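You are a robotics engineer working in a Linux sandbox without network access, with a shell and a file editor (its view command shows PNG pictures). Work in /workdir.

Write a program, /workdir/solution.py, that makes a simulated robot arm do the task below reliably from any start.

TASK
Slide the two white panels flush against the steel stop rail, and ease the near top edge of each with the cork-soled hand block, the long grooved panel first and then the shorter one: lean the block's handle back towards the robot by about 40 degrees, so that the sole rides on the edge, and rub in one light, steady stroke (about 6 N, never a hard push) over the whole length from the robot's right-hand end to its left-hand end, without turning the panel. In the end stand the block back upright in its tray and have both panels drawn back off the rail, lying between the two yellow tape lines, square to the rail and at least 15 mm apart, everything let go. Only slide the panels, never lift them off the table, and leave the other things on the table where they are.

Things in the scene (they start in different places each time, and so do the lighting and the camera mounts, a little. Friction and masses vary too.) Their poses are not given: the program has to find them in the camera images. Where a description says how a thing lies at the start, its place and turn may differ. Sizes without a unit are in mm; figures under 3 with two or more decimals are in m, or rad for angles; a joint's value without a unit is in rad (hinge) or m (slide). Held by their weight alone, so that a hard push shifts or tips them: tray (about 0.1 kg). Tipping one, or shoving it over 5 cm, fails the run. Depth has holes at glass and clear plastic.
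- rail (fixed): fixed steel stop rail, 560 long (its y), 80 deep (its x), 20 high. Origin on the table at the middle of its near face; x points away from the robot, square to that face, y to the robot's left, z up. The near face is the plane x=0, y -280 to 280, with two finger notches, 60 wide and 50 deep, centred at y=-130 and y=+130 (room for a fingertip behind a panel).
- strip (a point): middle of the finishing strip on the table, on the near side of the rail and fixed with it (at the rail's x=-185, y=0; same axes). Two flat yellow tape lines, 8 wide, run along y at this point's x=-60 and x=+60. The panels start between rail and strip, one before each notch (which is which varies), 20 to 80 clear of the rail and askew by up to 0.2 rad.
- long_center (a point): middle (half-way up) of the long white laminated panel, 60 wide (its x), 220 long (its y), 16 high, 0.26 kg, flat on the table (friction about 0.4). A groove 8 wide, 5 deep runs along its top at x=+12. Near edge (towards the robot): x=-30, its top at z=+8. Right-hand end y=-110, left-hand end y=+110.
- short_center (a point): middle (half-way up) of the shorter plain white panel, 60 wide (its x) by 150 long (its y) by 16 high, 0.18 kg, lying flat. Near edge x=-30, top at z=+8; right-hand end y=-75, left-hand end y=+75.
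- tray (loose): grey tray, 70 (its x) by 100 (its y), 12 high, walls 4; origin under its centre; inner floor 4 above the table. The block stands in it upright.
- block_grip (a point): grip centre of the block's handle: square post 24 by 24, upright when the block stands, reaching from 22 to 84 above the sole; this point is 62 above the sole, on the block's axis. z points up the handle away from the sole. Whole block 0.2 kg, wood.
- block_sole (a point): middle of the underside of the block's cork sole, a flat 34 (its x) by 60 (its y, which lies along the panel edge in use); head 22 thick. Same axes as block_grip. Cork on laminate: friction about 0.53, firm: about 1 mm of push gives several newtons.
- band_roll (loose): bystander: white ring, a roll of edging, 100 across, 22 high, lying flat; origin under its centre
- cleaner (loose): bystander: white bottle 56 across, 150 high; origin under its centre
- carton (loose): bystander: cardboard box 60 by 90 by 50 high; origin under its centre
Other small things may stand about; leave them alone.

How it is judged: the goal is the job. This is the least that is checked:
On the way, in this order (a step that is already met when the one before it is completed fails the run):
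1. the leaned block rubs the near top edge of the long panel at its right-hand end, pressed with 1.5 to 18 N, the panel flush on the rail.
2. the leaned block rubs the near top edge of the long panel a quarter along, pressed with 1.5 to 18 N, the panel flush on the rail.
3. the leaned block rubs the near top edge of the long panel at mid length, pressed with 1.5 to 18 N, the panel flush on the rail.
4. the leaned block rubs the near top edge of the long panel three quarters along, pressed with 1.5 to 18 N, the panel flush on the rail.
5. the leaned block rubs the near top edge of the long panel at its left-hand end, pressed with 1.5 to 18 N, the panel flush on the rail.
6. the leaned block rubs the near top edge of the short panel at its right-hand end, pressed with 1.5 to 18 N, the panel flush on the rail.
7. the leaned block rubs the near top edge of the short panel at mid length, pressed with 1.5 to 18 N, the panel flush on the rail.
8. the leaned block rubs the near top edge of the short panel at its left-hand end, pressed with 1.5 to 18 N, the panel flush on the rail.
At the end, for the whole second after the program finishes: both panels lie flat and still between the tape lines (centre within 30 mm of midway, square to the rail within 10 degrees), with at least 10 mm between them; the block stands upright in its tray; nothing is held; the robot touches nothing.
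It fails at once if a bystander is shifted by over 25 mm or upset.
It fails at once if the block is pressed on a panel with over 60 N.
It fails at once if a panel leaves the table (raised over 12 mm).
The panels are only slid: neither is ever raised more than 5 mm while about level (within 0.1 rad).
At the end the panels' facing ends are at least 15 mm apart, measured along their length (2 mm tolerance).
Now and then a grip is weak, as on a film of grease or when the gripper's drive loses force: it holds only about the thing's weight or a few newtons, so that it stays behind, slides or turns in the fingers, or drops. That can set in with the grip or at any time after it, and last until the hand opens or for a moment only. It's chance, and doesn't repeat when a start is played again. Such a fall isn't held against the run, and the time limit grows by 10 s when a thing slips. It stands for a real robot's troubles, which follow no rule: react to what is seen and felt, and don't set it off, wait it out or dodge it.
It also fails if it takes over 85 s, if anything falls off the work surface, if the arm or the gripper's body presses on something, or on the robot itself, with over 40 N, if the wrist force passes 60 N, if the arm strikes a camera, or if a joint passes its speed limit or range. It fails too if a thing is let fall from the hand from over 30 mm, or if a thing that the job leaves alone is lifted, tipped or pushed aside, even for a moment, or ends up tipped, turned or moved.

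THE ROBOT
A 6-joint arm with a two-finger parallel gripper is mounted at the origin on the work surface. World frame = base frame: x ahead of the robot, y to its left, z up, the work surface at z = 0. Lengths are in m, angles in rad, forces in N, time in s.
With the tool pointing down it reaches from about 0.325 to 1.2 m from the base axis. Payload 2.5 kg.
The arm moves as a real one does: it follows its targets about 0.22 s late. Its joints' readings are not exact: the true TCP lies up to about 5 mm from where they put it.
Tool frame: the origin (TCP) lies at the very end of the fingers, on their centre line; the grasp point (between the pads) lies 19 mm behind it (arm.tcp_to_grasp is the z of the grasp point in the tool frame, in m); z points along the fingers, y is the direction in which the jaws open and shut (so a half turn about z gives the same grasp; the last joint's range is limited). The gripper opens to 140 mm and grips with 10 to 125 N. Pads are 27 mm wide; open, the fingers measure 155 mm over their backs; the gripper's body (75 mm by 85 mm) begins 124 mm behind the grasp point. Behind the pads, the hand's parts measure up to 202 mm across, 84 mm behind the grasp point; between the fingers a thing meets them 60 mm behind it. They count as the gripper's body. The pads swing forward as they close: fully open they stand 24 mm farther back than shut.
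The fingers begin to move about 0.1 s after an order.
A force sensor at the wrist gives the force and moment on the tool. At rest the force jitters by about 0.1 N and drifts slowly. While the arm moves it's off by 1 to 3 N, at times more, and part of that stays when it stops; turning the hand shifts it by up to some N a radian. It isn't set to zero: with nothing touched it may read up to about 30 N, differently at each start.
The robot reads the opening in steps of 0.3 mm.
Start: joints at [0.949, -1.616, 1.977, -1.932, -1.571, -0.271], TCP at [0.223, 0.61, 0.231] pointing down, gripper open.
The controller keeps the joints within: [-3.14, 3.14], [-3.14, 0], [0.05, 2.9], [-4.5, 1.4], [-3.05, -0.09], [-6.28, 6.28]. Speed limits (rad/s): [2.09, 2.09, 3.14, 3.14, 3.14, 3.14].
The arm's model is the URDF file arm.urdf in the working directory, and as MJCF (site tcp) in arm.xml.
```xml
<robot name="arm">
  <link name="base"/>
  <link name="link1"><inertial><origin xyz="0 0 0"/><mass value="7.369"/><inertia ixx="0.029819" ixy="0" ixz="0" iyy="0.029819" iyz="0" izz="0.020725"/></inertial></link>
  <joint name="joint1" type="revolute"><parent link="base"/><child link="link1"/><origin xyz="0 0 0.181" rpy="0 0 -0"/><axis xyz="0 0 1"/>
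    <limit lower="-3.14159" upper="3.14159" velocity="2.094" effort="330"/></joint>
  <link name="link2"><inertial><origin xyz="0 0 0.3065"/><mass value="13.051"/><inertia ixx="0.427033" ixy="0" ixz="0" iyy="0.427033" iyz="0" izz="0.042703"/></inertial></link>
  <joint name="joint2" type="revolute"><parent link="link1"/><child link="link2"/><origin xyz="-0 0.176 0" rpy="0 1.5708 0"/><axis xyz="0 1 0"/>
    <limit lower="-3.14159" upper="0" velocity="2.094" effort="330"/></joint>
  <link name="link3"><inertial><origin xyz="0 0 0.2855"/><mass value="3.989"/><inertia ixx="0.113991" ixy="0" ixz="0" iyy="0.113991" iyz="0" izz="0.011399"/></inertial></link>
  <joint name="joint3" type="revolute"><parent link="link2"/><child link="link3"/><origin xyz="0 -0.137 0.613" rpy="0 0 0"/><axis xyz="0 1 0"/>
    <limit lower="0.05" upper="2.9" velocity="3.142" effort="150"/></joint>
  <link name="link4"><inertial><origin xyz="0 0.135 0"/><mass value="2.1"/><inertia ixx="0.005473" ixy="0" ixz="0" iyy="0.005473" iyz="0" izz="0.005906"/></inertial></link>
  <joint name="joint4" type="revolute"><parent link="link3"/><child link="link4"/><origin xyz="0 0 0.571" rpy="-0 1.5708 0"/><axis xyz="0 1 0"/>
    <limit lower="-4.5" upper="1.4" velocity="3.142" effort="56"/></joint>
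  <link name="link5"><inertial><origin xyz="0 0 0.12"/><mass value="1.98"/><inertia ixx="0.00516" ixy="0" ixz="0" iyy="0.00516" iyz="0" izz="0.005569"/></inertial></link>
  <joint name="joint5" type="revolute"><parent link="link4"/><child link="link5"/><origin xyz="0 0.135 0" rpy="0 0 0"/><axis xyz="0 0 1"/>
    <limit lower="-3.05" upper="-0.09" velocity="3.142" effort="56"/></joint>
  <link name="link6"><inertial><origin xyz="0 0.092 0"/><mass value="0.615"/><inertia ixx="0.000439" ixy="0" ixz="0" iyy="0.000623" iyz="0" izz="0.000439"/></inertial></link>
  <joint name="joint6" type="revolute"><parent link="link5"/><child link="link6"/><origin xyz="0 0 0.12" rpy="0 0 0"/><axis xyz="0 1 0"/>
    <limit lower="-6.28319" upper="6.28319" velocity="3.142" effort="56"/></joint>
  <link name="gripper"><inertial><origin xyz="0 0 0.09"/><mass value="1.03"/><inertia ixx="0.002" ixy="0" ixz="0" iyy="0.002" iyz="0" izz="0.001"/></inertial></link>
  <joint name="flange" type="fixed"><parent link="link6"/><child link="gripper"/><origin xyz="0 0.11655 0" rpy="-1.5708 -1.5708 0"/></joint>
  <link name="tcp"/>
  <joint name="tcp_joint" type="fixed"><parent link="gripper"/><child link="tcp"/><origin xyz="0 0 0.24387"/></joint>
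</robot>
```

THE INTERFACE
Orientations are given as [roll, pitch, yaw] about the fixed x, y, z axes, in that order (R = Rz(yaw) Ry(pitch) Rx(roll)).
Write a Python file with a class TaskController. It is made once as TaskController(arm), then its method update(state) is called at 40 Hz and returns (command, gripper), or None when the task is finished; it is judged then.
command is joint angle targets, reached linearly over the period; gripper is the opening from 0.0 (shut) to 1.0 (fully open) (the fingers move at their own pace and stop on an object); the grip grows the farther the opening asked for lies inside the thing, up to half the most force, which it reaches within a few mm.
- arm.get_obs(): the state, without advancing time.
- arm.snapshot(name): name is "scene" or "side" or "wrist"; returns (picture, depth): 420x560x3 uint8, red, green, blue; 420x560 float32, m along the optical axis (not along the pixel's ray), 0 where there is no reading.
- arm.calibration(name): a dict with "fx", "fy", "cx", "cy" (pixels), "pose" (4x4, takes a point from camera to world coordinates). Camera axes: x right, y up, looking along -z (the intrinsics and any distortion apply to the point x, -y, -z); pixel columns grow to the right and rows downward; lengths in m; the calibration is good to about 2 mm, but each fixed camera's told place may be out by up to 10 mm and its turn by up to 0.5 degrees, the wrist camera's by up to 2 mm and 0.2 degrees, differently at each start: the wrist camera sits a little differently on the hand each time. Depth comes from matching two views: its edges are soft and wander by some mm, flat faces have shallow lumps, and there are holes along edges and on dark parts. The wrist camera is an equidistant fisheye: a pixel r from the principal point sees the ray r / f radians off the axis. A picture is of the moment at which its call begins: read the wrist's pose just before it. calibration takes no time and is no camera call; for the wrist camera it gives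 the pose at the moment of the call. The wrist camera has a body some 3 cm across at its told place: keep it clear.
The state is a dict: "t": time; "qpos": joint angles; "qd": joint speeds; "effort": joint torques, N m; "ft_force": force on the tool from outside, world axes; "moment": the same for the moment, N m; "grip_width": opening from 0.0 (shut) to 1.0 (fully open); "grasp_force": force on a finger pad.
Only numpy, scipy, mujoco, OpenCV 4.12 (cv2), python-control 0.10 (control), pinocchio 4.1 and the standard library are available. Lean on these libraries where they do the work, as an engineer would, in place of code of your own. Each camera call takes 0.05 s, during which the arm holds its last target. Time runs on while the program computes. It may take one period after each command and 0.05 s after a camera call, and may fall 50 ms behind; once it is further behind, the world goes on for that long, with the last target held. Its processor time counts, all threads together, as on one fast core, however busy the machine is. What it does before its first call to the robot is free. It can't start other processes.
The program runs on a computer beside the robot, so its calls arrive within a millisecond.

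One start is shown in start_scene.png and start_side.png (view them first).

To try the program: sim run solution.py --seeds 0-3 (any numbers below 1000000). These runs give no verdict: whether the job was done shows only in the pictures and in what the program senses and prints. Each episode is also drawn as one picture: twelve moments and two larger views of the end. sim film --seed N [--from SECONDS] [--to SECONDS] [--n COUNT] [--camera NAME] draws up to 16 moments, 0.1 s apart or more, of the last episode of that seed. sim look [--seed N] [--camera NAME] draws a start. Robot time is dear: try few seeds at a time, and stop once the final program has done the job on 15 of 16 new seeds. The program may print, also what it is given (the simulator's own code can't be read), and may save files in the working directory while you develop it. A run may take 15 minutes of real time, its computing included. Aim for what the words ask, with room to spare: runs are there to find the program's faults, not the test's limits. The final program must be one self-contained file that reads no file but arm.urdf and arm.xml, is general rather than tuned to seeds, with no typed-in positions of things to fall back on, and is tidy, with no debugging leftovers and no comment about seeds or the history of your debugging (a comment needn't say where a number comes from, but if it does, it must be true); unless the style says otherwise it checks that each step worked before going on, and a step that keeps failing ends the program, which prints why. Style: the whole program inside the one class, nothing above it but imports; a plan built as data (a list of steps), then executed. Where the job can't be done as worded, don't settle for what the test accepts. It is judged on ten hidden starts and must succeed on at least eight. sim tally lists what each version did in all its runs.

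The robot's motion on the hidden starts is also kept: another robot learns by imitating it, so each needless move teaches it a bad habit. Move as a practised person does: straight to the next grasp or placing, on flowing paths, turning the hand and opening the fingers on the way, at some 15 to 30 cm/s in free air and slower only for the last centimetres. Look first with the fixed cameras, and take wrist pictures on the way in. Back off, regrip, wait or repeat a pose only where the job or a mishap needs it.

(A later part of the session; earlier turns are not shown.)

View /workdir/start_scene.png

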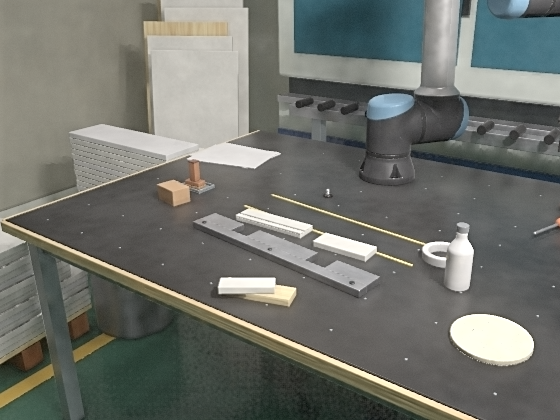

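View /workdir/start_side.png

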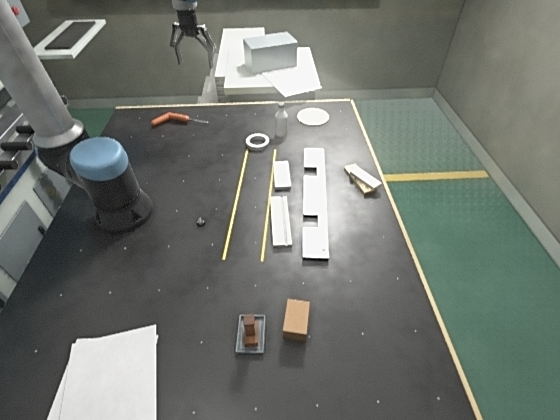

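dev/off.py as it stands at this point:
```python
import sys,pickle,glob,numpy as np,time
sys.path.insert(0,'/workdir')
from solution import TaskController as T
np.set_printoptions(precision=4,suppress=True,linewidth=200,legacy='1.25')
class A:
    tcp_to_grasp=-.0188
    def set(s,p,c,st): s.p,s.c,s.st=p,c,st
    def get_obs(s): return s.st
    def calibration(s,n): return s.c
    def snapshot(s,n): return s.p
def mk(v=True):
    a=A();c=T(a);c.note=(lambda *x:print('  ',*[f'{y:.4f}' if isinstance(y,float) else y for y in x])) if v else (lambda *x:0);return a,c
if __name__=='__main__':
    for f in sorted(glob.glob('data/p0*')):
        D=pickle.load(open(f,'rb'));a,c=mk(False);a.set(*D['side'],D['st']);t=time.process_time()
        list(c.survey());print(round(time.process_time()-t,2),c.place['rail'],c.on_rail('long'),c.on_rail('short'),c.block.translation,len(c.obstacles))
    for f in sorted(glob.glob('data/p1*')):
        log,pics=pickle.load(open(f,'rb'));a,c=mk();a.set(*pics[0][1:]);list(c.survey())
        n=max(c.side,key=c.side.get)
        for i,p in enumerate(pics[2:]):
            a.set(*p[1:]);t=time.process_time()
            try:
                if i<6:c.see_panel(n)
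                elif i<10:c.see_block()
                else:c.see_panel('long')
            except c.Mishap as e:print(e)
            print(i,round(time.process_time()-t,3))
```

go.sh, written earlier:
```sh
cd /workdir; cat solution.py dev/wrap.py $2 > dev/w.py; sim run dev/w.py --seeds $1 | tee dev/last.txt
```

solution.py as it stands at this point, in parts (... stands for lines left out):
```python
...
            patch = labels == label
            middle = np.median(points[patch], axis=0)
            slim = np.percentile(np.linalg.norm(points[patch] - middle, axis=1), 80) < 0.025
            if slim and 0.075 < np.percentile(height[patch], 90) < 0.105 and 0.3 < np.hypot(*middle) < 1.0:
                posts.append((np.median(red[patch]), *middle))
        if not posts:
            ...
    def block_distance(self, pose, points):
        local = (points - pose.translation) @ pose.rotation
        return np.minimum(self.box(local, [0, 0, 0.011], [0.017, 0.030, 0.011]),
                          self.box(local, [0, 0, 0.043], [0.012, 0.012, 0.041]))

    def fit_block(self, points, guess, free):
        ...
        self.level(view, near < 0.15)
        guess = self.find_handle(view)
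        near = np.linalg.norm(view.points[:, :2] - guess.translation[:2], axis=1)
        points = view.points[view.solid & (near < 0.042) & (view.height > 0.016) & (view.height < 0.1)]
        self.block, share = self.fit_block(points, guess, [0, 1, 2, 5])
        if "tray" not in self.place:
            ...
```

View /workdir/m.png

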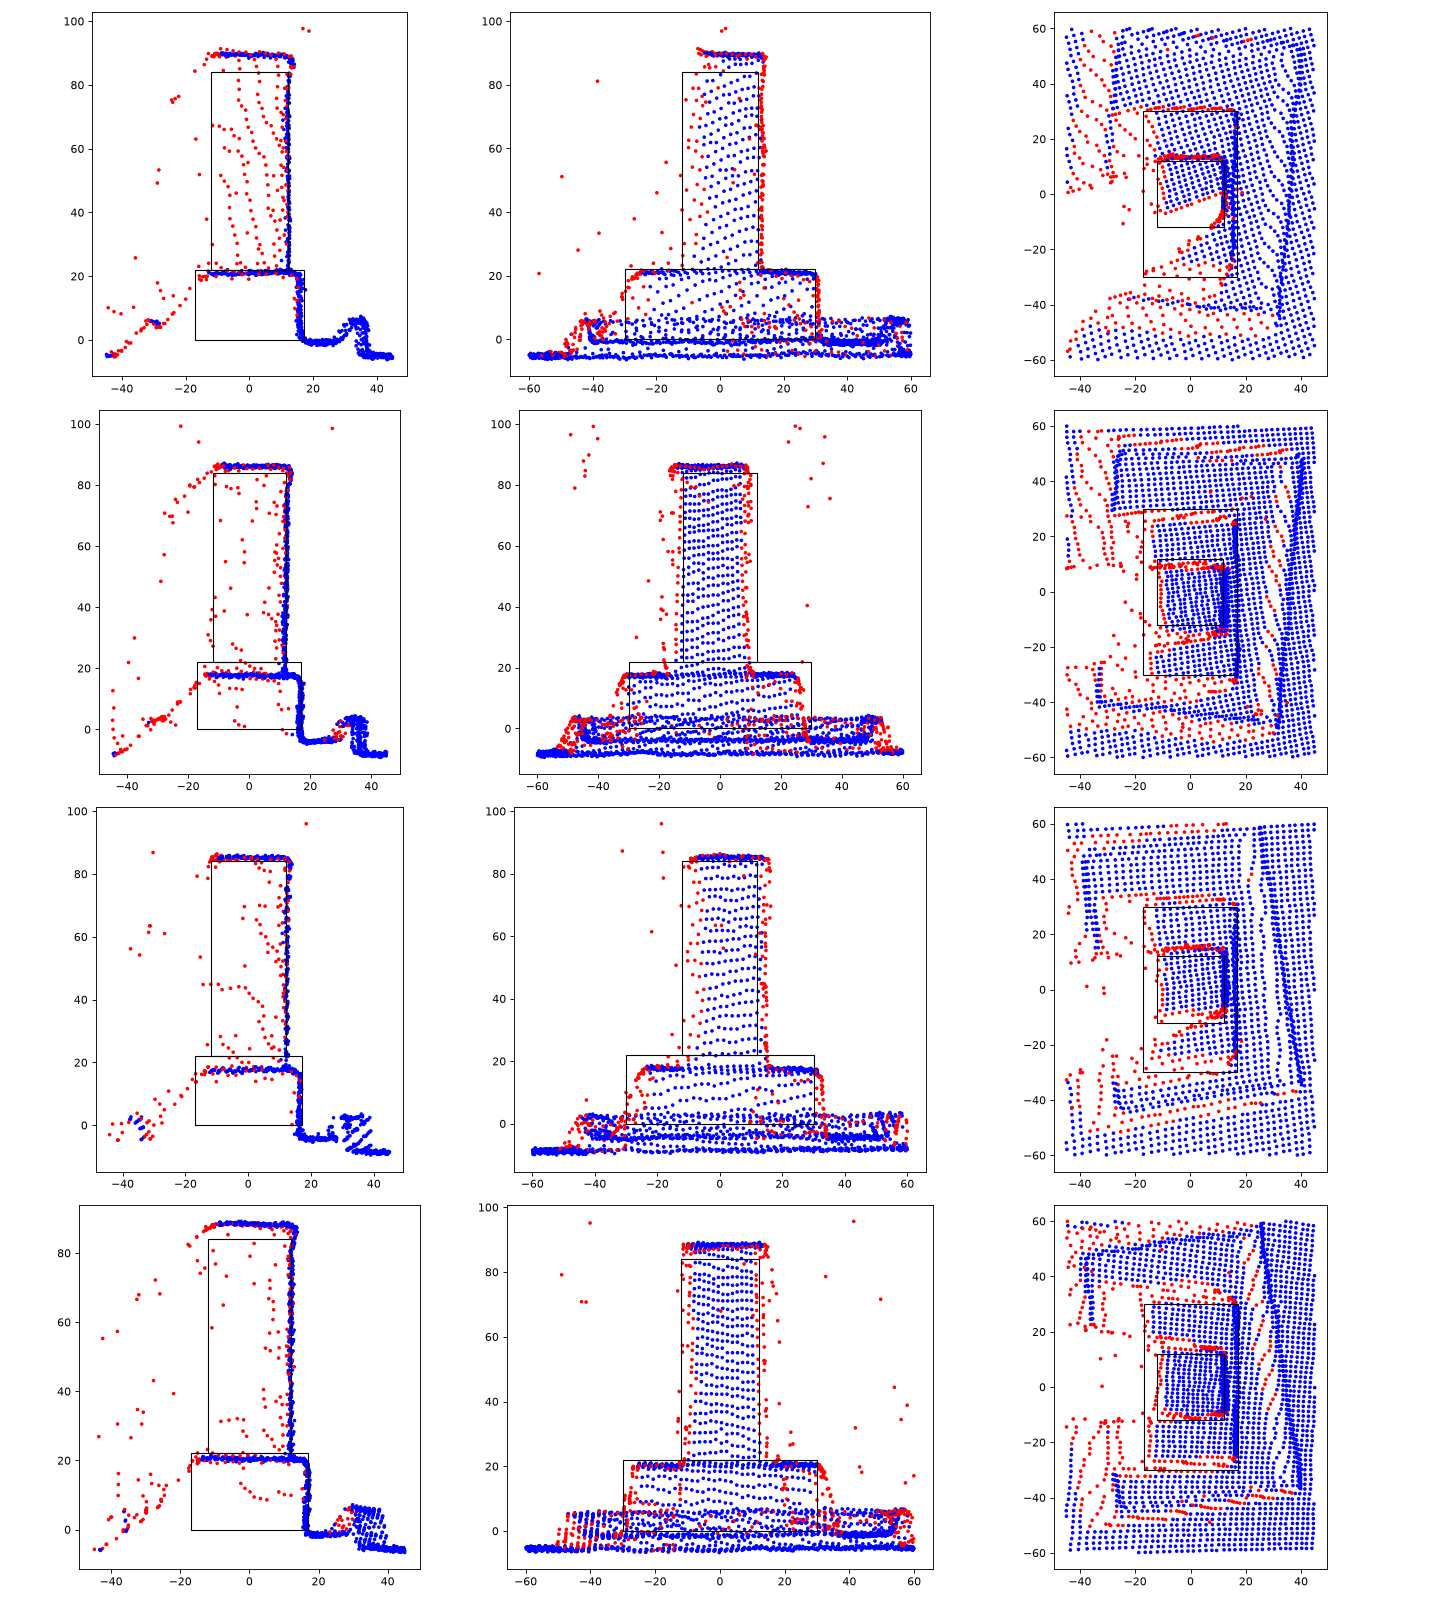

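```bash
cd /workdir; python3 - <<'E'
s=open('solution.py').read()
def rep(a,b):
    global s
    assert s.count(a)==1,(s.count(a),a)
    s=s.replace(a,b)
rep("[0, 0, 0.043], [0.012, 0.012, 0.041]","[0, 0, 0.046], [0.012, 0.012, 0.044]")
rep("view.points[view.solid & (near < 0.042)","view.points[view.valid & (near < 0.042)")
rep("0.075 < np.percentile(height[patch], 90) < 0.105","0.08 < np.percentile(height[patch], 90) < 0.108")
open('solution.py','w').write(s)
E
OMP_NUM_THREADS=1 python3 dev/off.py | grep block
cat > dev/pl.py <<'E'
import sys,pickle,numpy as np,matplotlib; matplotlib.use('Agg'); import matplotlib.pyplot as plt
log,pics,notes=pickle.load(open(f'data/r_{sys.argv[1]}.pkl','rb'))
t=np.array([l[0]['t'] for l in log]);t0,t1=(map(float,sys.argv[2:4]) if len(sys.argv)>3 else (0,t[-1]))
print('\n'.join(n for n in notes if t0<=float(n.split()[0])<=t1))
m=(t>=t0)&(t<=t1);log=[l for l,k in zip(log,m) if k];t=t[m]
fig,a=plt.subplots(5,1,figsize=(20,16),sharex=True)
C=np.array([l[1] for l in log]);H=np.array([l[2] for l in log])
a[0].plot(t,H[:,2]*1000);a[0].plot(t,C[:,2]*1000,'--');a[0].set_ylabel('z')
a[1].plot(t[1:],np.linalg.norm(np.diff(H[:,:3],axis=0),axis=1)/np.diff(t));a[1].set_ylabel('speed')
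a[2].plot(t,[l[0]['ft_force']-l[4] for l in log]);a[2].set_ylabel('F');a[2].set_ylim(-20,20)
a[3].plot(t,[l[0]['grip_width']*140 for l in log]);a[3].plot(t,[l[3]*1000 for l in log],'--');a[3].plot(t,[l[0]['grasp_force'] for l in log])
a[4].plot(t,np.clip((C-H)[:,:3]*1000,-5,5));a[4].set_ylabel('cmd-meas')
for x in a:x.grid()
plt.tight_layout();plt.savefig('p.png',dpi=85)
print('slow ticks',[(round(l[0]['t'],1),round(l[5],3)) for l in log if l[5]>.06])
E
sh dev/go.sh 0; python3 dev/pl.py $(awk '/LOG/{print $2;exit}' dev/last.txt)
```

View /workdir/p.png

```text
cannot find the block
   block 695 0.9511 [ 0.4435 -0.5123 -0.001 ] [ 0.      0.     -0.1515] -0.0053
   block 750 0.9760 [ 0.4437 -0.5121 -0.0011] [ 0.      0.     -0.1532] -0.0050
   block 1059 0.9603 [ 0.444  -0.512  -0.0008] [ 0.      0.     -0.1275] -0.0047
cannot find the block
   block 751 0.9761 [ 0.3941 -0.3667  0.001 ] [ 0.     -0.      0.0658] -0.0029
   block 765 0.9739 [ 0.3941 -0.366   0.0012] [ 0.     -0.      0.0843] -0.0026
   block 1071 0.9860 [ 0.3942 -0.366   0.0012] [ 0.     -0.      0.0659] -0.0026
seed 0: ran (46.92 s, 0.34 s of it while the program computed)
  peaks (forces smoothed over 0.04 s; joint_speed as a share of its limit): {'wrist_N': 27.99, 'joint_speed': 0.29}
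  printed:
    Done after 45.6 s.
    LOG 3113
seed 0 drawn, picture: /workdir/pics/film_23_0.png
1 run
0.00 step ('survey',)
0.03 search rail (1.5464822, array([ 0.66 , -0.045, -0.12 ]))
0.03 search long (1.5727645, array([ 0.555, -0.15 , -0.   ]))
0.03 search short (1.5139623, array([ 0.595,  0.105, -0.3  ]))
0.03 survey {'rail': array([ 0.6573, -0.0512, -0.1147]), 'long': array([ 0.5545, -0.1571, -0.0203]), 'short': array([ 0.5944,  0.0997, -0.2933])} [ 0.3955 -0.3759  0.0004]
0.03 step ('seat_panel', 'short')
2.82 see short 0.0018 0.0000 [ 0.6582 -0.0565 -0.1177] [-0.0794  0.1423 -0.203 ] -0.0041 [-0.0075 -0.0015]
4.67 gripped 0.0577 44.6036 [-2.0709 -0.3651 10.29  ]
6.09 seat True [ 0.3165 -0.0068  0.4186 -0.0261 -0.0153]
6.57 see short 0.0030 0.0000 [ 0.6595 -0.0563 -0.1149] [-0.0309  0.1301 -0.0025] -0.0036 [-0.008  -0.0015]
6.57 step ('seat_panel', 'long')
7.69 see long 0.0031 0.0010 [ 0.6585 -0.0555 -0.119 ] [-0.0892 -0.1171  0.0911] -0.0035 [-0.0084  0.0002]
9.54 gripped 0.0577 44.4773 [-1.7473  1.9411 11.7845]
11.07 seat True [ 0.4788 -0.3017  0.4496  0.0543 -0.5579]
11.54 see long 0.0054 0.0008 [ 0.6597 -0.055  -0.1169] [-0.0311 -0.1123 -0.0012] -0.0036 [-0.0084  0.0005]
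11.54 step ('take_block',)
13.24 tray 0.0145 [ 0.3918 -0.3621  0.2154]
13.24 block 903 0.9601 [ 0.394  -0.3666  0.0011] [ 0.     -0.      0.0854] -0.0028
14.94 gripped 0.0224 61.4263 [0.5592 0.0585 4.5331]
15.19 step ('ease_edge', 'long')
16.24 see long 0.0000 0.0028 [ 0.6582 -0.0522 -0.1197] [-0.0311 -0.112   0.0009] -0.0038 [-0.0048  0.0054]
16.24 held 1338 1.0000 [-0.0042  0.      0.3271] [-0.      0.3194  0.    ]
18.82 touch True 0.9597
23.17 stroke 2.4268 6.2209 12.1328 0.4887
23.59 see long 0.0018 0.0022 [ 0.6577 -0.053  -0.116 ] [-0.0315 -0.1122  0.0049] -0.0049 [-0.0054  0.0029]
23.59 held 1246 1.0000 [-5.3844  0.      0.2065] [-0.      3.2696  0.    ]
23.59 step ('ease_edge', 'short')
24.07 see short 0.0044 0.0011 [ 0.6576 -0.053  -0.1166] [-0.0311  0.1301 -0.0049] -0.0046 [-0.0055  0.0031]
24.07 held 1215 1.0000 [-0.0143 -0.     -0.0099] [-0.    -0.012  0.   ]
26.27 touch True 0.1604
29.34 stroke 1.6849 5.7070 13.4884 0.4345
29.77 see short 0.0000 0.0039 [ 0.6579 -0.0546 -0.1155] [-0.0315  0.13    0.0033] -0.0047 [-0.0049  0.0002]
29.77 held 1269 1.0000 [ 0.0278 -0.     -0.0866] [-0.     -0.1526  0.    ]
29.77 step ('stow_block',)
32.04 held 1270 1.0000 [0.0679 0.     0.0246] [-0.      0.1111  0.    ]
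32.04 tray 0.0000 [ 0.3919 -0.3612  0.2256]
33.84 down True [-0.0762  0.1026  0.2505 -0.0343 -0.0959]
34.37 tray 0.0278 [ 0.3918 -0.3621  0.2211]
34.37 block 1600 0.9781 [ 0.3948 -0.3677  0.0013] [ 0.     -0.      0.0909] -0.0027
34.37 step ('draw_panel', 'long')
35.74 see long 0.0022 0.0000 [ 0.6583 -0.0549 -0.1204] [-0.0304 -0.1117  0.0045] -0.0040 [-0.0077  0.002 ]
37.57 gripped 0.0577 44.6443 [-2.2196  1.662  11.1575]
39.72 see long 0.0000 0.0018 [ 0.6585 -0.0543 -0.1162] [-0.1845 -0.1124 -0.0076] -0.0033 [-0.0078  0.0018]
39.72 drawn -0.1845 -0.1124 -0.0076
39.72 step ('draw_panel', 'short')
40.97 see short 0.0042 0.0018 [ 0.6586 -0.0558 -0.1194] [-0.0311  0.13    0.0044] -0.0043 [-0.0081 -0.0008]
42.79 gripped 0.0577 44.6275 [-2.0972  0.5297 10.7395]
44.94 see short 0.0017 0.0000 [ 0.6588 -0.0559 -0.1117] [-0.183   0.1308 -0.0055] -0.0033 [-0.008  -0.0012]
44.94 drawn -0.1830 0.1308 -0.0055
slow ticks [(0.0, 0.762), (2.8, 0.073), (6.6, 0.071), (7.7, 0.061), (16.2, 0.068), (23.6, 0.076), (29.8, 0.07), (35.7, 0.065), (39.7, 0.066)]
```

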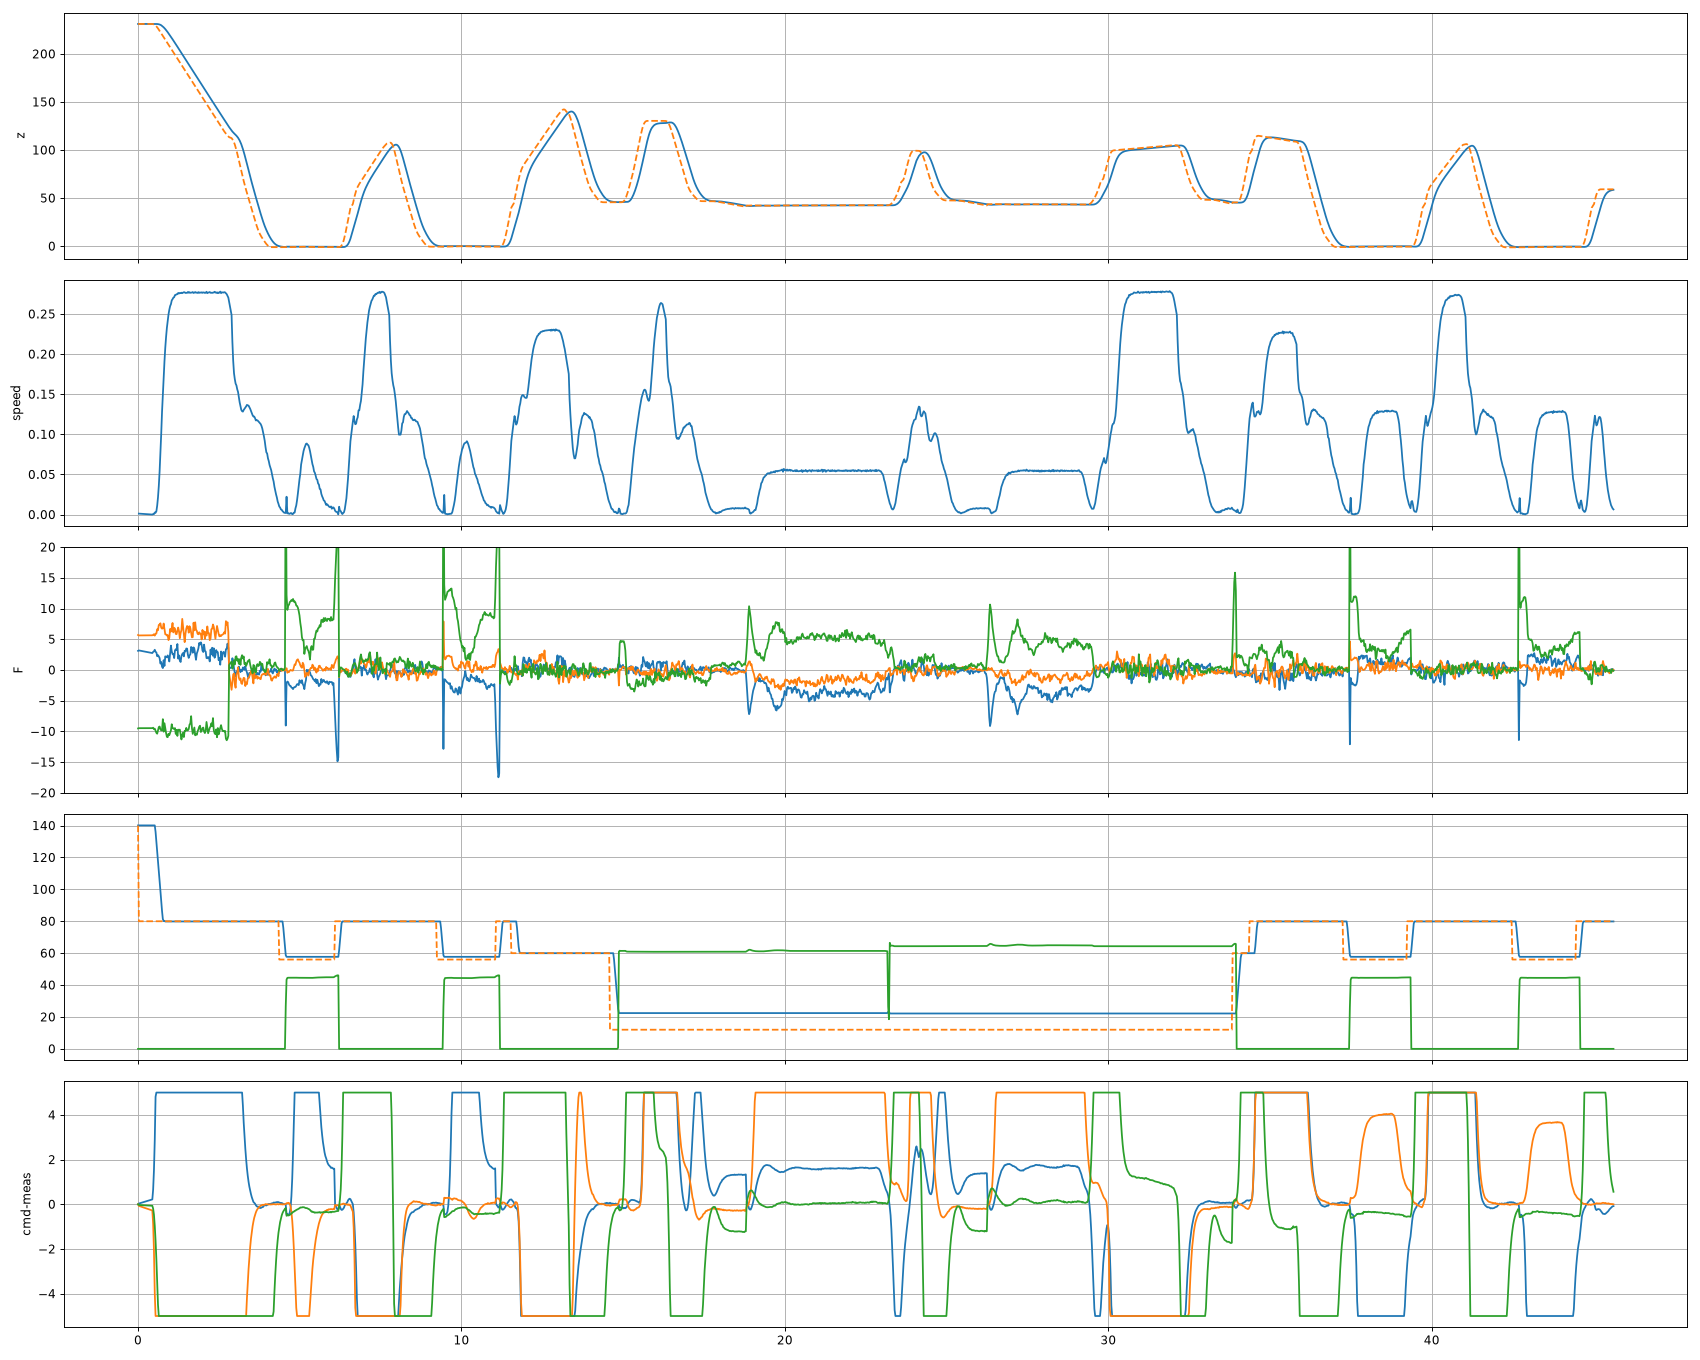

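View /workdir/pics/film_23_0.png

```bash
cd /workdir; cat > dev/tab.py <<'E'
import sys,pickle,numpy as np
np.set_printoptions(precision=2,suppress=True,linewidth=200,floatmode='fixed')
log,pics,notes=pickle.load(open(f'data/r_{sys.argv[1]}.pkl','rb'))
for l in log:
    if float(sys.argv[2])<=l[0]['t']<=float(sys.argv[3]): print(f"{l[0]['t']:.3f}",l[1][:3]*1000,l[2][:3]*1000,l[0]['ft_force']-l[4],l[0]['moment'],round(l[0]['grip_width']*140,1),round(l[0]['grasp_force'],1))
E
python3 dev/tab.py 3113 4.3 4.8; echo; python3 dev/tab.py 3113 5.9 6.35;echo; python3 dev/tab.py 3113 18.65 19.6; echo; python3 dev/tab.py 3113 23.1 23.4; python3 -c "
import pickle,cv2,numpy as np
log,pics,notes=pickle.load(open('data/r_3113.pkl','rb'))
o=[p[1][0][...,::-1] for p in pics[1:13]]
cv2.imwrite('m.png',np.vstack([np.hstack(o[i:i+3]) for i in range(0,12,3)]))"
```

View /workdir/m.png

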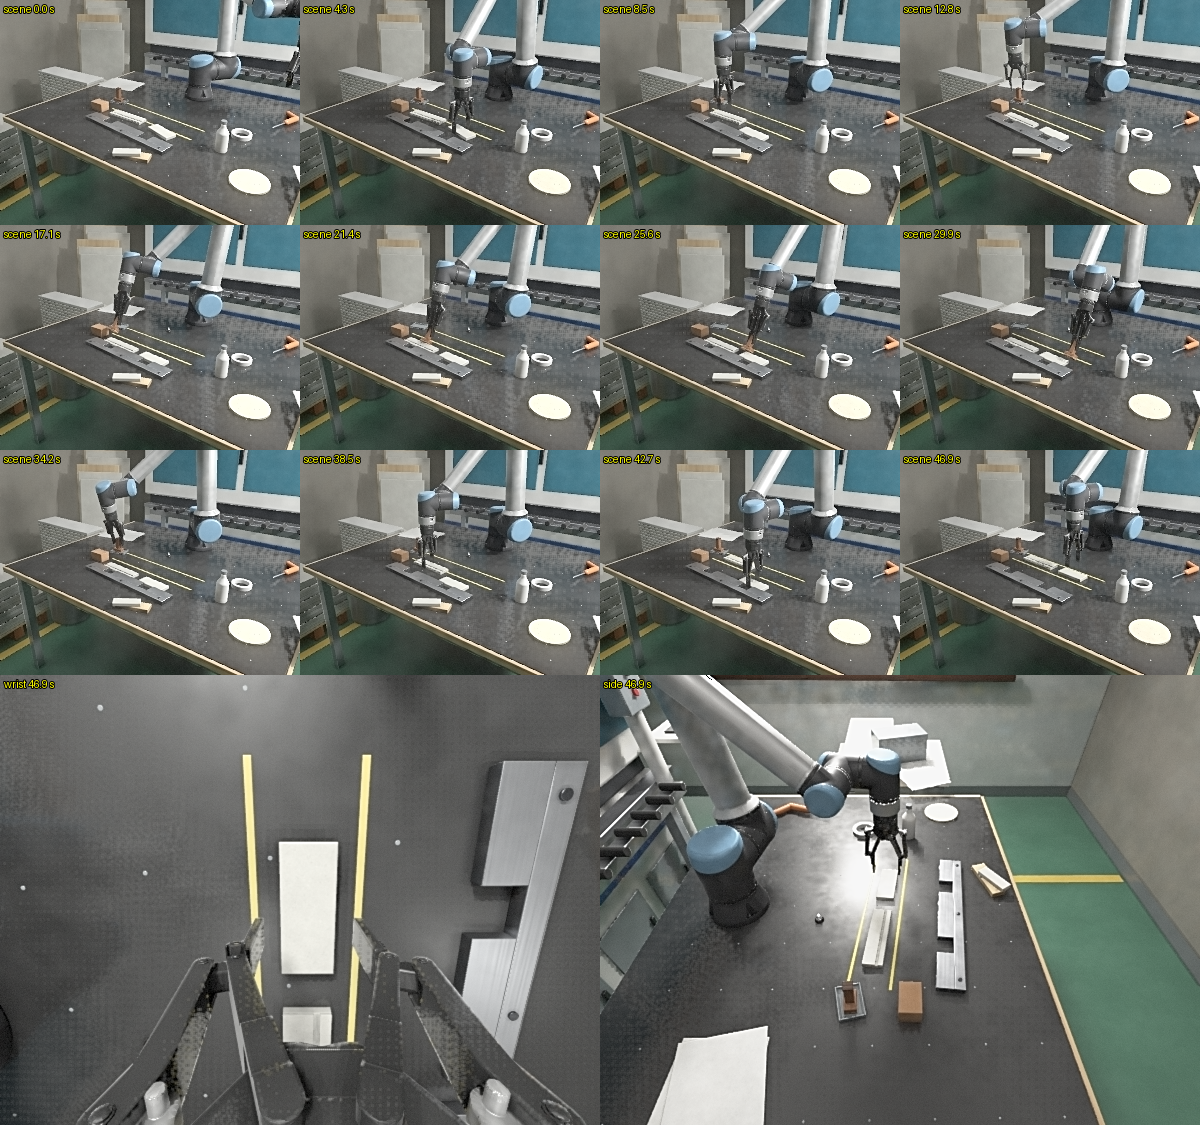

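```text
4.317 [596.10  94.09  -1.06] [596.00  94.08   0.55] [-0.17 -0.62  0.38] [ 0.16 -0.18 -0.06] 79.9 0.0
4.342 [596.10  94.09  -1.06] [596.01  94.10   0.21] [-0.60 -1.00  0.20] [ 0.16 -0.16 -0.05] 79.9 0.0
4.367 [596.10  94.09  -1.06] [596.03  94.09  -0.04] [-0.22 -0.00 -0.17] [ 0.15 -0.18 -0.07] 79.9 0.0
4.392 [596.10  94.09  -1.06] [596.04  94.09  -0.26] [-0.20 -0.05  0.11] [ 0.16 -0.16 -0.05] 79.9 0.0
4.417 [596.10  94.09  -1.06] [596.07  94.10  -0.41] [-0.16  0.20  0.20] [ 0.15 -0.16 -0.06] 79.9 0.0
4.442 [596.10  94.09  -1.06] [596.05  94.09  -0.56] [ 0.20 -0.16  0.20] [ 0.14 -0.17 -0.07] 79.9 0.0
4.467 [596.10  94.09  -1.06] [596.06  94.10  -0.67] [-0.03  0.05 -0.05] [ 0.16 -0.17 -0.04] 79.9 0.0
4.492 [596.10  94.09  -1.06] [596.09  94.09  -0.75] [ 0.05  0.10 -0.02] [ 0.16 -0.16 -0.06] 75.9 0.0
4.517 [596.10  94.09  -1.06] [596.09  94.10  -0.80] [ 0.02 -0.12  0.06] [ 0.16 -0.18 -0.06] 70.1 0.0
4.542 [596.10  94.09  -1.06] [596.10  94.09  -0.86] [ 0.02 -0.06  0.36] [ 0.14 -0.17 -0.06] 64.0 0.0
4.567 [596.10  94.09  -1.06] [596.13  94.08  -0.90] [-9.05  0.02 38.44] [0.17 2.93 0.04] 58.7 26.9
4.592 [596.10  94.09  -1.06] [596.56  94.04  -0.55] [-2.09  0.28 12.22] [ 0.42  1.12 -0.05] 57.7 43.4
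4.617 [596.10  94.09  -1.06] [596.54  94.04  -0.58] [-1.88 -0.45  9.77] [ 0.17  0.68 -0.05] 57.7 44.5
4.642 [596.10  94.09  -1.06] [596.58  94.03  -0.56] [-1.98 -0.29 10.49] [ 0.20  0.82 -0.05] 57.7 44.6
4.667 [596.12  94.08  -1.04] [596.60  94.03  -0.54] [-2.35 -0.35 10.61] [ 0.23  0.91 -0.06] 57.7 44.6
4.692 [596.22  94.04  -1.01] [596.58  94.03  -0.55] [-2.57 -0.11 11.05] [ 0.23  0.96 -0.05] 57.7 44.6
4.717 [596.46  93.92  -0.99] [596.62  94.01  -0.53] [-2.60  0.01 11.18] [ 0.24  1.00 -0.05] 57.7 44.6
4.742 [596.95  93.68  -0.96] [596.58  94.03  -0.56] [-2.85 -0.07 11.37] [ 0.25  1.03 -0.06] 57.7 44.7
4.767 [597.73  93.30  -0.94] [596.59  94.02  -0.55] [-2.93 -0.12 11.24] [ 0.27  1.06 -0.07] 57.7 44.7
4.792 [598.85  92.76  -0.91] [596.58  94.02  -0.57] [-3.11 -0.08 11.55] [ 0.29  1.15 -0.07] 57.7 44.7

5.917 [644.33  76.01  -0.97] [642.61  76.24  -0.61] [-1.91  0.16  8.32] [ 0.32  0.81 -0.06] 57.7 44.9
5.942 [644.53  75.99  -0.97] [642.84  76.21  -0.63] [-1.96  0.27  8.00] [ 0.33  0.82 -0.04] 57.7 44.9
5.967 [644.72  75.96  -0.97] [643.09  76.18  -0.60] [-1.98 -0.00  8.62] [ 0.33  0.83 -0.05] 57.7 44.9
5.992 [644.92  75.94  -0.97] [643.27  76.16  -0.63] [-1.96  0.82  8.05] [ 0.34  0.83 -0.06] 57.7 44.9
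6.017 [645.11  75.92  -0.97] [643.50  76.15  -0.63] [-2.40  0.70  8.19] [ 0.34  0.84 -0.06] 57.7 44.9
6.042 [645.31  75.90  -0.97] [643.72  76.11  -0.63] [-2.12  0.31  8.21] [ 0.35  0.81 -0.06] 57.7 44.9
6.067 [645.50  75.87  -0.97] [643.91  76.09  -0.63] [-4.59  0.94 10.80] [ 0.48  1.72 -0.15] 57.7 45.1
6.092 [644.02  76.05  -0.97] [644.03  76.08  -0.64] [-7.75  1.22 14.75] [ 0.63  2.89 -0.26] 57.7 45.5
6.117 [644.02  76.05  -0.97] [644.12  76.09  -0.65] [-10.52   1.69  17.67] [ 0.74  3.76 -0.36] 57.7 45.7
6.142 [644.02  76.05  -0.97] [644.20  76.10  -0.66] [-12.98   1.92  20.61] [ 0.85  4.59 -0.47] 57.7 45.9
6.167 [644.02  76.05  -0.97] [644.26  76.09  -0.67] [-14.87   2.22  22.76] [ 0.95  5.20 -0.51] 57.7 46.1
6.192 [644.02  76.05  -0.97] [644.25  76.09  -0.67] [-14.22   1.97  21.66] [ 0.89  5.02 -0.52] 57.7 46.1
6.217 [644.02  76.05  -0.93] [644.09  76.12  -0.85] [-0.52 -1.17 -1.10] [ 0.04 -0.15 -0.07] 61.7 0.0
6.242 [644.02  76.05  -0.75] [644.12  76.08  -0.97] [-0.40  0.32  0.36] [ 0.18 -0.18 -0.06] 67.5 0.0
6.267 [644.02  76.05  -0.28] [644.23  76.05  -0.95] [-0.19 -0.36  0.41] [ 0.15 -0.20 -0.06] 73.8 0.0
6.292 [644.02  76.05   0.64] [644.27  76.05  -0.93] [-0.17 -0.23  0.38] [ 0.18 -0.17 -0.05] 78.6 0.0
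6.317 [644.02  76.05   2.13] [644.27  76.04  -0.92] [-0.03 -0.03  0.18] [ 0.18 -0.19 -0.07] 79.9 0.0
6.342 [644.02  76.05   4.27] [644.23  76.02  -0.91] [0.01 0.09 0.08] [ 0.17 -0.17 -0.06] 79.9 0.0

18.667 [ 541.08 -259.99   41.73] [ 539.75 -259.72   42.95] [-0.09 -0.38  0.60] [0.22 1.02 0.04] 22.4 60.9
18.692 [ 541.20 -260.01   41.58] [ 539.89 -259.74   42.82] [-0.08 -0.24  0.75] [0.20 1.01 0.05] 22.4 60.9
18.717 [ 541.33 -260.02   41.43] [ 540.00 -259.75   42.67] [-0.02 -0.28  0.91] [0.21 1.02 0.04] 22.4 60.9
18.742 [ 541.45 -260.04   41.28] [ 540.14 -259.79   42.53] [-0.15 -0.46  1.04] [0.22 1.02 0.05] 22.4 60.9
18.767 [ 541.58 -260.05   41.13] [ 540.25 -259.75   42.34] [-0.20 -0.33  0.83] [0.23 1.02 0.06] 22.4 60.9
18.792 [ 541.70 -260.07   40.98] [ 540.37 -259.78   42.19] [-0.42 -0.19  1.74] [0.26 1.13 0.05] 22.4 60.9
18.817 [ 540.69 -259.95   42.19] [ 540.50 -259.82   42.06] [-2.25  0.70  3.49] [0.32 1.42 0.08] 22.4 61.2
18.842 [ 540.70 -259.95   42.19] [ 540.62 -259.88   41.94] [-4.39  0.73  5.54] [0.48 1.80 0.13] 22.4 61.6
18.867 [ 540.68 -259.93   42.21] [ 540.74 -259.90   41.81] [-6.27  1.12  8.65] [0.67 2.23 0.21] 22.4 61.9
18.892 [ 540.65 -259.87   42.25] [ 540.85 -259.96   41.73] [-7.19  1.39 10.38] [0.84 2.47 0.27] 22.4 62.1
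18.917 [ 540.63 -259.72   42.30] [ 540.86 -259.99   41.70] [-6.80  1.38  9.36] [0.85 2.37 0.28] 22.4 62.1
18.942 [ 540.63 -259.42   42.34] [ 540.87 -259.97   41.73] [-5.65  0.74  8.45] [0.75 2.18 0.22] 22.4 62.1
18.967 [ 540.67 -258.95   42.36] [ 540.82 -259.97   41.74] [-5.10  0.94  7.04] [0.65 2.01 0.22] 22.4 61.8
18.992 [ 540.73 -258.27   42.38] [ 540.77 -259.95   41.79] [-4.13  0.18  5.99] [0.57 1.86 0.17] 22.4 61.6
19.017 [ 540.84 -257.38   42.38] [ 540.74 -259.93   41.86] [-3.39 -0.29  5.11] [0.42 1.76 0.12] 22.4 61.5
19.042 [ 540.97 -256.32   42.38] [ 540.69 -259.84   41.89] [-2.97 -0.69  4.31] [0.23 1.64 0.02] 22.4 61.4
19.067 [ 541.12 -255.11   42.37] [ 540.71 -259.72   41.98] [-2.50 -1.31  3.50] [-0.01  1.58 -0.06] 22.4 61.3
19.092 [ 541.29 -253.81   42.35] [ 540.66 -259.59   42.03] [-1.95 -1.94  2.78] [-0.12  1.49 -0.10] 22.4 61.2
19.117 [ 541.47 -252.47   42.33] [ 540.64 -259.35   42.06] [-1.58 -1.38  3.19] [-0.07  1.41 -0.07] 22.4 61.2
19.142 [ 541.65 -251.11   42.31] [ 540.67 -259.01   42.13] [-1.65 -1.62  2.49] [-0.04  1.34 -0.08] 22.4 61.2
19.167 [ 541.84 -249.76   42.28] [ 540.71 -258.49   42.16] [-1.12 -1.14  2.53] [-0.03  1.31 -0.07] 22.4 61.2
19.192 [ 542.02 -248.40   42.26] [ 540.79 -257.87   42.19] [-1.84 -0.85  2.37] [ 0.00  1.29 -0.06] 22.4 61.1
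19.217 [ 542.20 -247.05   42.24] [ 540.86 -257.12   42.20] [-1.33 -0.65  2.79] [ 0.01  1.25 -0.06] 22.4 61.1
19.242 [ 542.39 -245.69   42.21] [ 540.96 -256.30   42.23] [-1.90 -0.75  2.35] [ 0.00  1.27 -0.05] 22.4 61.1
19.267 [ 542.57 -244.34   42.19] [ 541.04 -255.33   42.19] [-1.78 -1.07  1.88] [-0.00  1.29 -0.05] 22.4 61.1
19.292 [ 542.76 -242.98   42.16] [ 541.18 -254.33   42.21] [-1.80 -1.32  1.87] [-0.02  1.30 -0.06] 22.4 61.1
19.317 [ 542.94 -241.63   42.13] [ 541.31 -253.25   42.19] [-1.78 -1.51  2.10] [-0.02  1.33 -0.04] 22.4 61.1
19.342 [ 543.13 -240.27   42.11] [ 541.44 -252.10   42.18] [-1.87 -1.51  1.50] [-0.05  1.39 -0.06] 22.4 61.2
19.367 [ 543.31 -238.92   42.08] [ 541.59 -250.94   42.17] [-2.16 -1.61  1.99] [-0.06  1.42 -0.08] 22.4 61.2
19.392 [ 543.50 -237.56   42.06] [ 541.76 -249.74   42.17] [-2.09 -1.18  2.77] [-0.09  1.47 -0.10] 22.4 61.2
19.417 [ 543.67 -236.21   42.04] [ 541.92 -248.52   42.17] [-2.20 -1.32  3.35] [-0.13  1.50 -0.12] 22.4 61.3
19.442 [ 543.85 -234.85   42.02] [ 542.09 -247.27   42.16] [-2.69 -1.08  3.49] [-0.18  1.58 -0.15] 22.4 61.3
19.467 [ 544.02 -233.50   42.02] [ 542.27 -246.00   42.15] [-3.49 -1.59  4.17] [-0.20  1.65 -0.14] 22.4 61.4
19.492 [ 544.19 -232.14   42.01] [ 542.45 -244.72   42.14] [-2.88 -1.88  4.64] [-0.26  1.73 -0.17] 22.4 61.4
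19.517 [ 544.35 -230.78   42.01] [ 542.61 -243.45   42.13] [-3.43 -1.89  5.64] [-0.32  1.80 -0.20] 22.4 61.5
19.542 [ 544.51 -229.43   42.01] [ 542.79 -242.17   42.13] [-3.84 -2.07  5.87] [-0.37  1.88 -0.23] 22.4 61.5
19.567 [ 544.67 -228.07   42.02] [ 542.98 -240.86   42.14] [-4.03 -2.28  6.00] [-0.43  1.97 -0.25] 22.4 61.6
19.592 [ 544.83 -226.71   42.03] [ 543.17 -239.57   42.15] [-4.67 -1.48  5.96] [-0.46  2.05 -0.28] 22.4 61.6

23.117 [566.20 -45.46  42.52] [565.53 -49.52  42.48] [-1.54 -0.23  3.23] [-0.00  1.25 -0.07] 22.4 61.4
23.142 [566.22 -45.46  42.50] [565.63 -48.76  42.47] [-1.26 -0.21  3.02] [-0.01  1.23 -0.07] 22.4 61.3
23.167 [566.23 -45.46  42.49] [565.72 -48.12  42.47] [-1.56 -0.19  2.69] [ 0.01  1.22 -0.07] 22.4 61.2
23.192 [566.18 -45.46  42.55] [565.80 -47.58  42.47] [-1.04 -0.01  1.96] [0.18 1.00 0.03] 23.2 26.6
23.217 [566.05 -45.44  42.71] [565.87 -47.15  42.47] [-0.56  0.28  2.43] [0.20 0.95 0.03] 23.4 18.6
23.242 [565.79 -45.41  43.02] [565.92 -46.80  42.47] [-3.66  0.33  2.57] [ 0.29  2.15 -0.02] 22.2 66.5
23.267 [565.37 -45.36  43.52] [565.87 -46.53  42.40] [-2.60 -0.93  3.49] [-0.18  1.48 -0.15] 22.2 64.7
23.292 [564.78 -45.29  44.24] [565.89 -46.32  42.41] [-2.16 -0.68  3.69] [-0.18  1.46 -0.13] 22.2 64.7
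23.317 [564.00 -45.19  45.17] [565.92 -46.16  42.45] [-1.78 -0.72  3.17] [-0.14  1.39 -0.12] 22.2 64.7
23.342 [563.06 -45.08  46.30] [565.90 -46.01  42.50] [-0.79 -0.63  2.26] [-0.03  1.22 -0.07] 22.2 64.7
23.367 [562.00 -44.95  47.59] [565.80 -45.86  42.56] [ 0.07 -0.17  1.58] [0.12 1.08 0.02] 22.2 64.5
23.392 [560.90 -44.82  49.02] [565.64 -45.70  42.71] [ 0.21 -0.08  0.29] [0.22 0.98 0.03] 22.2 64.4
```

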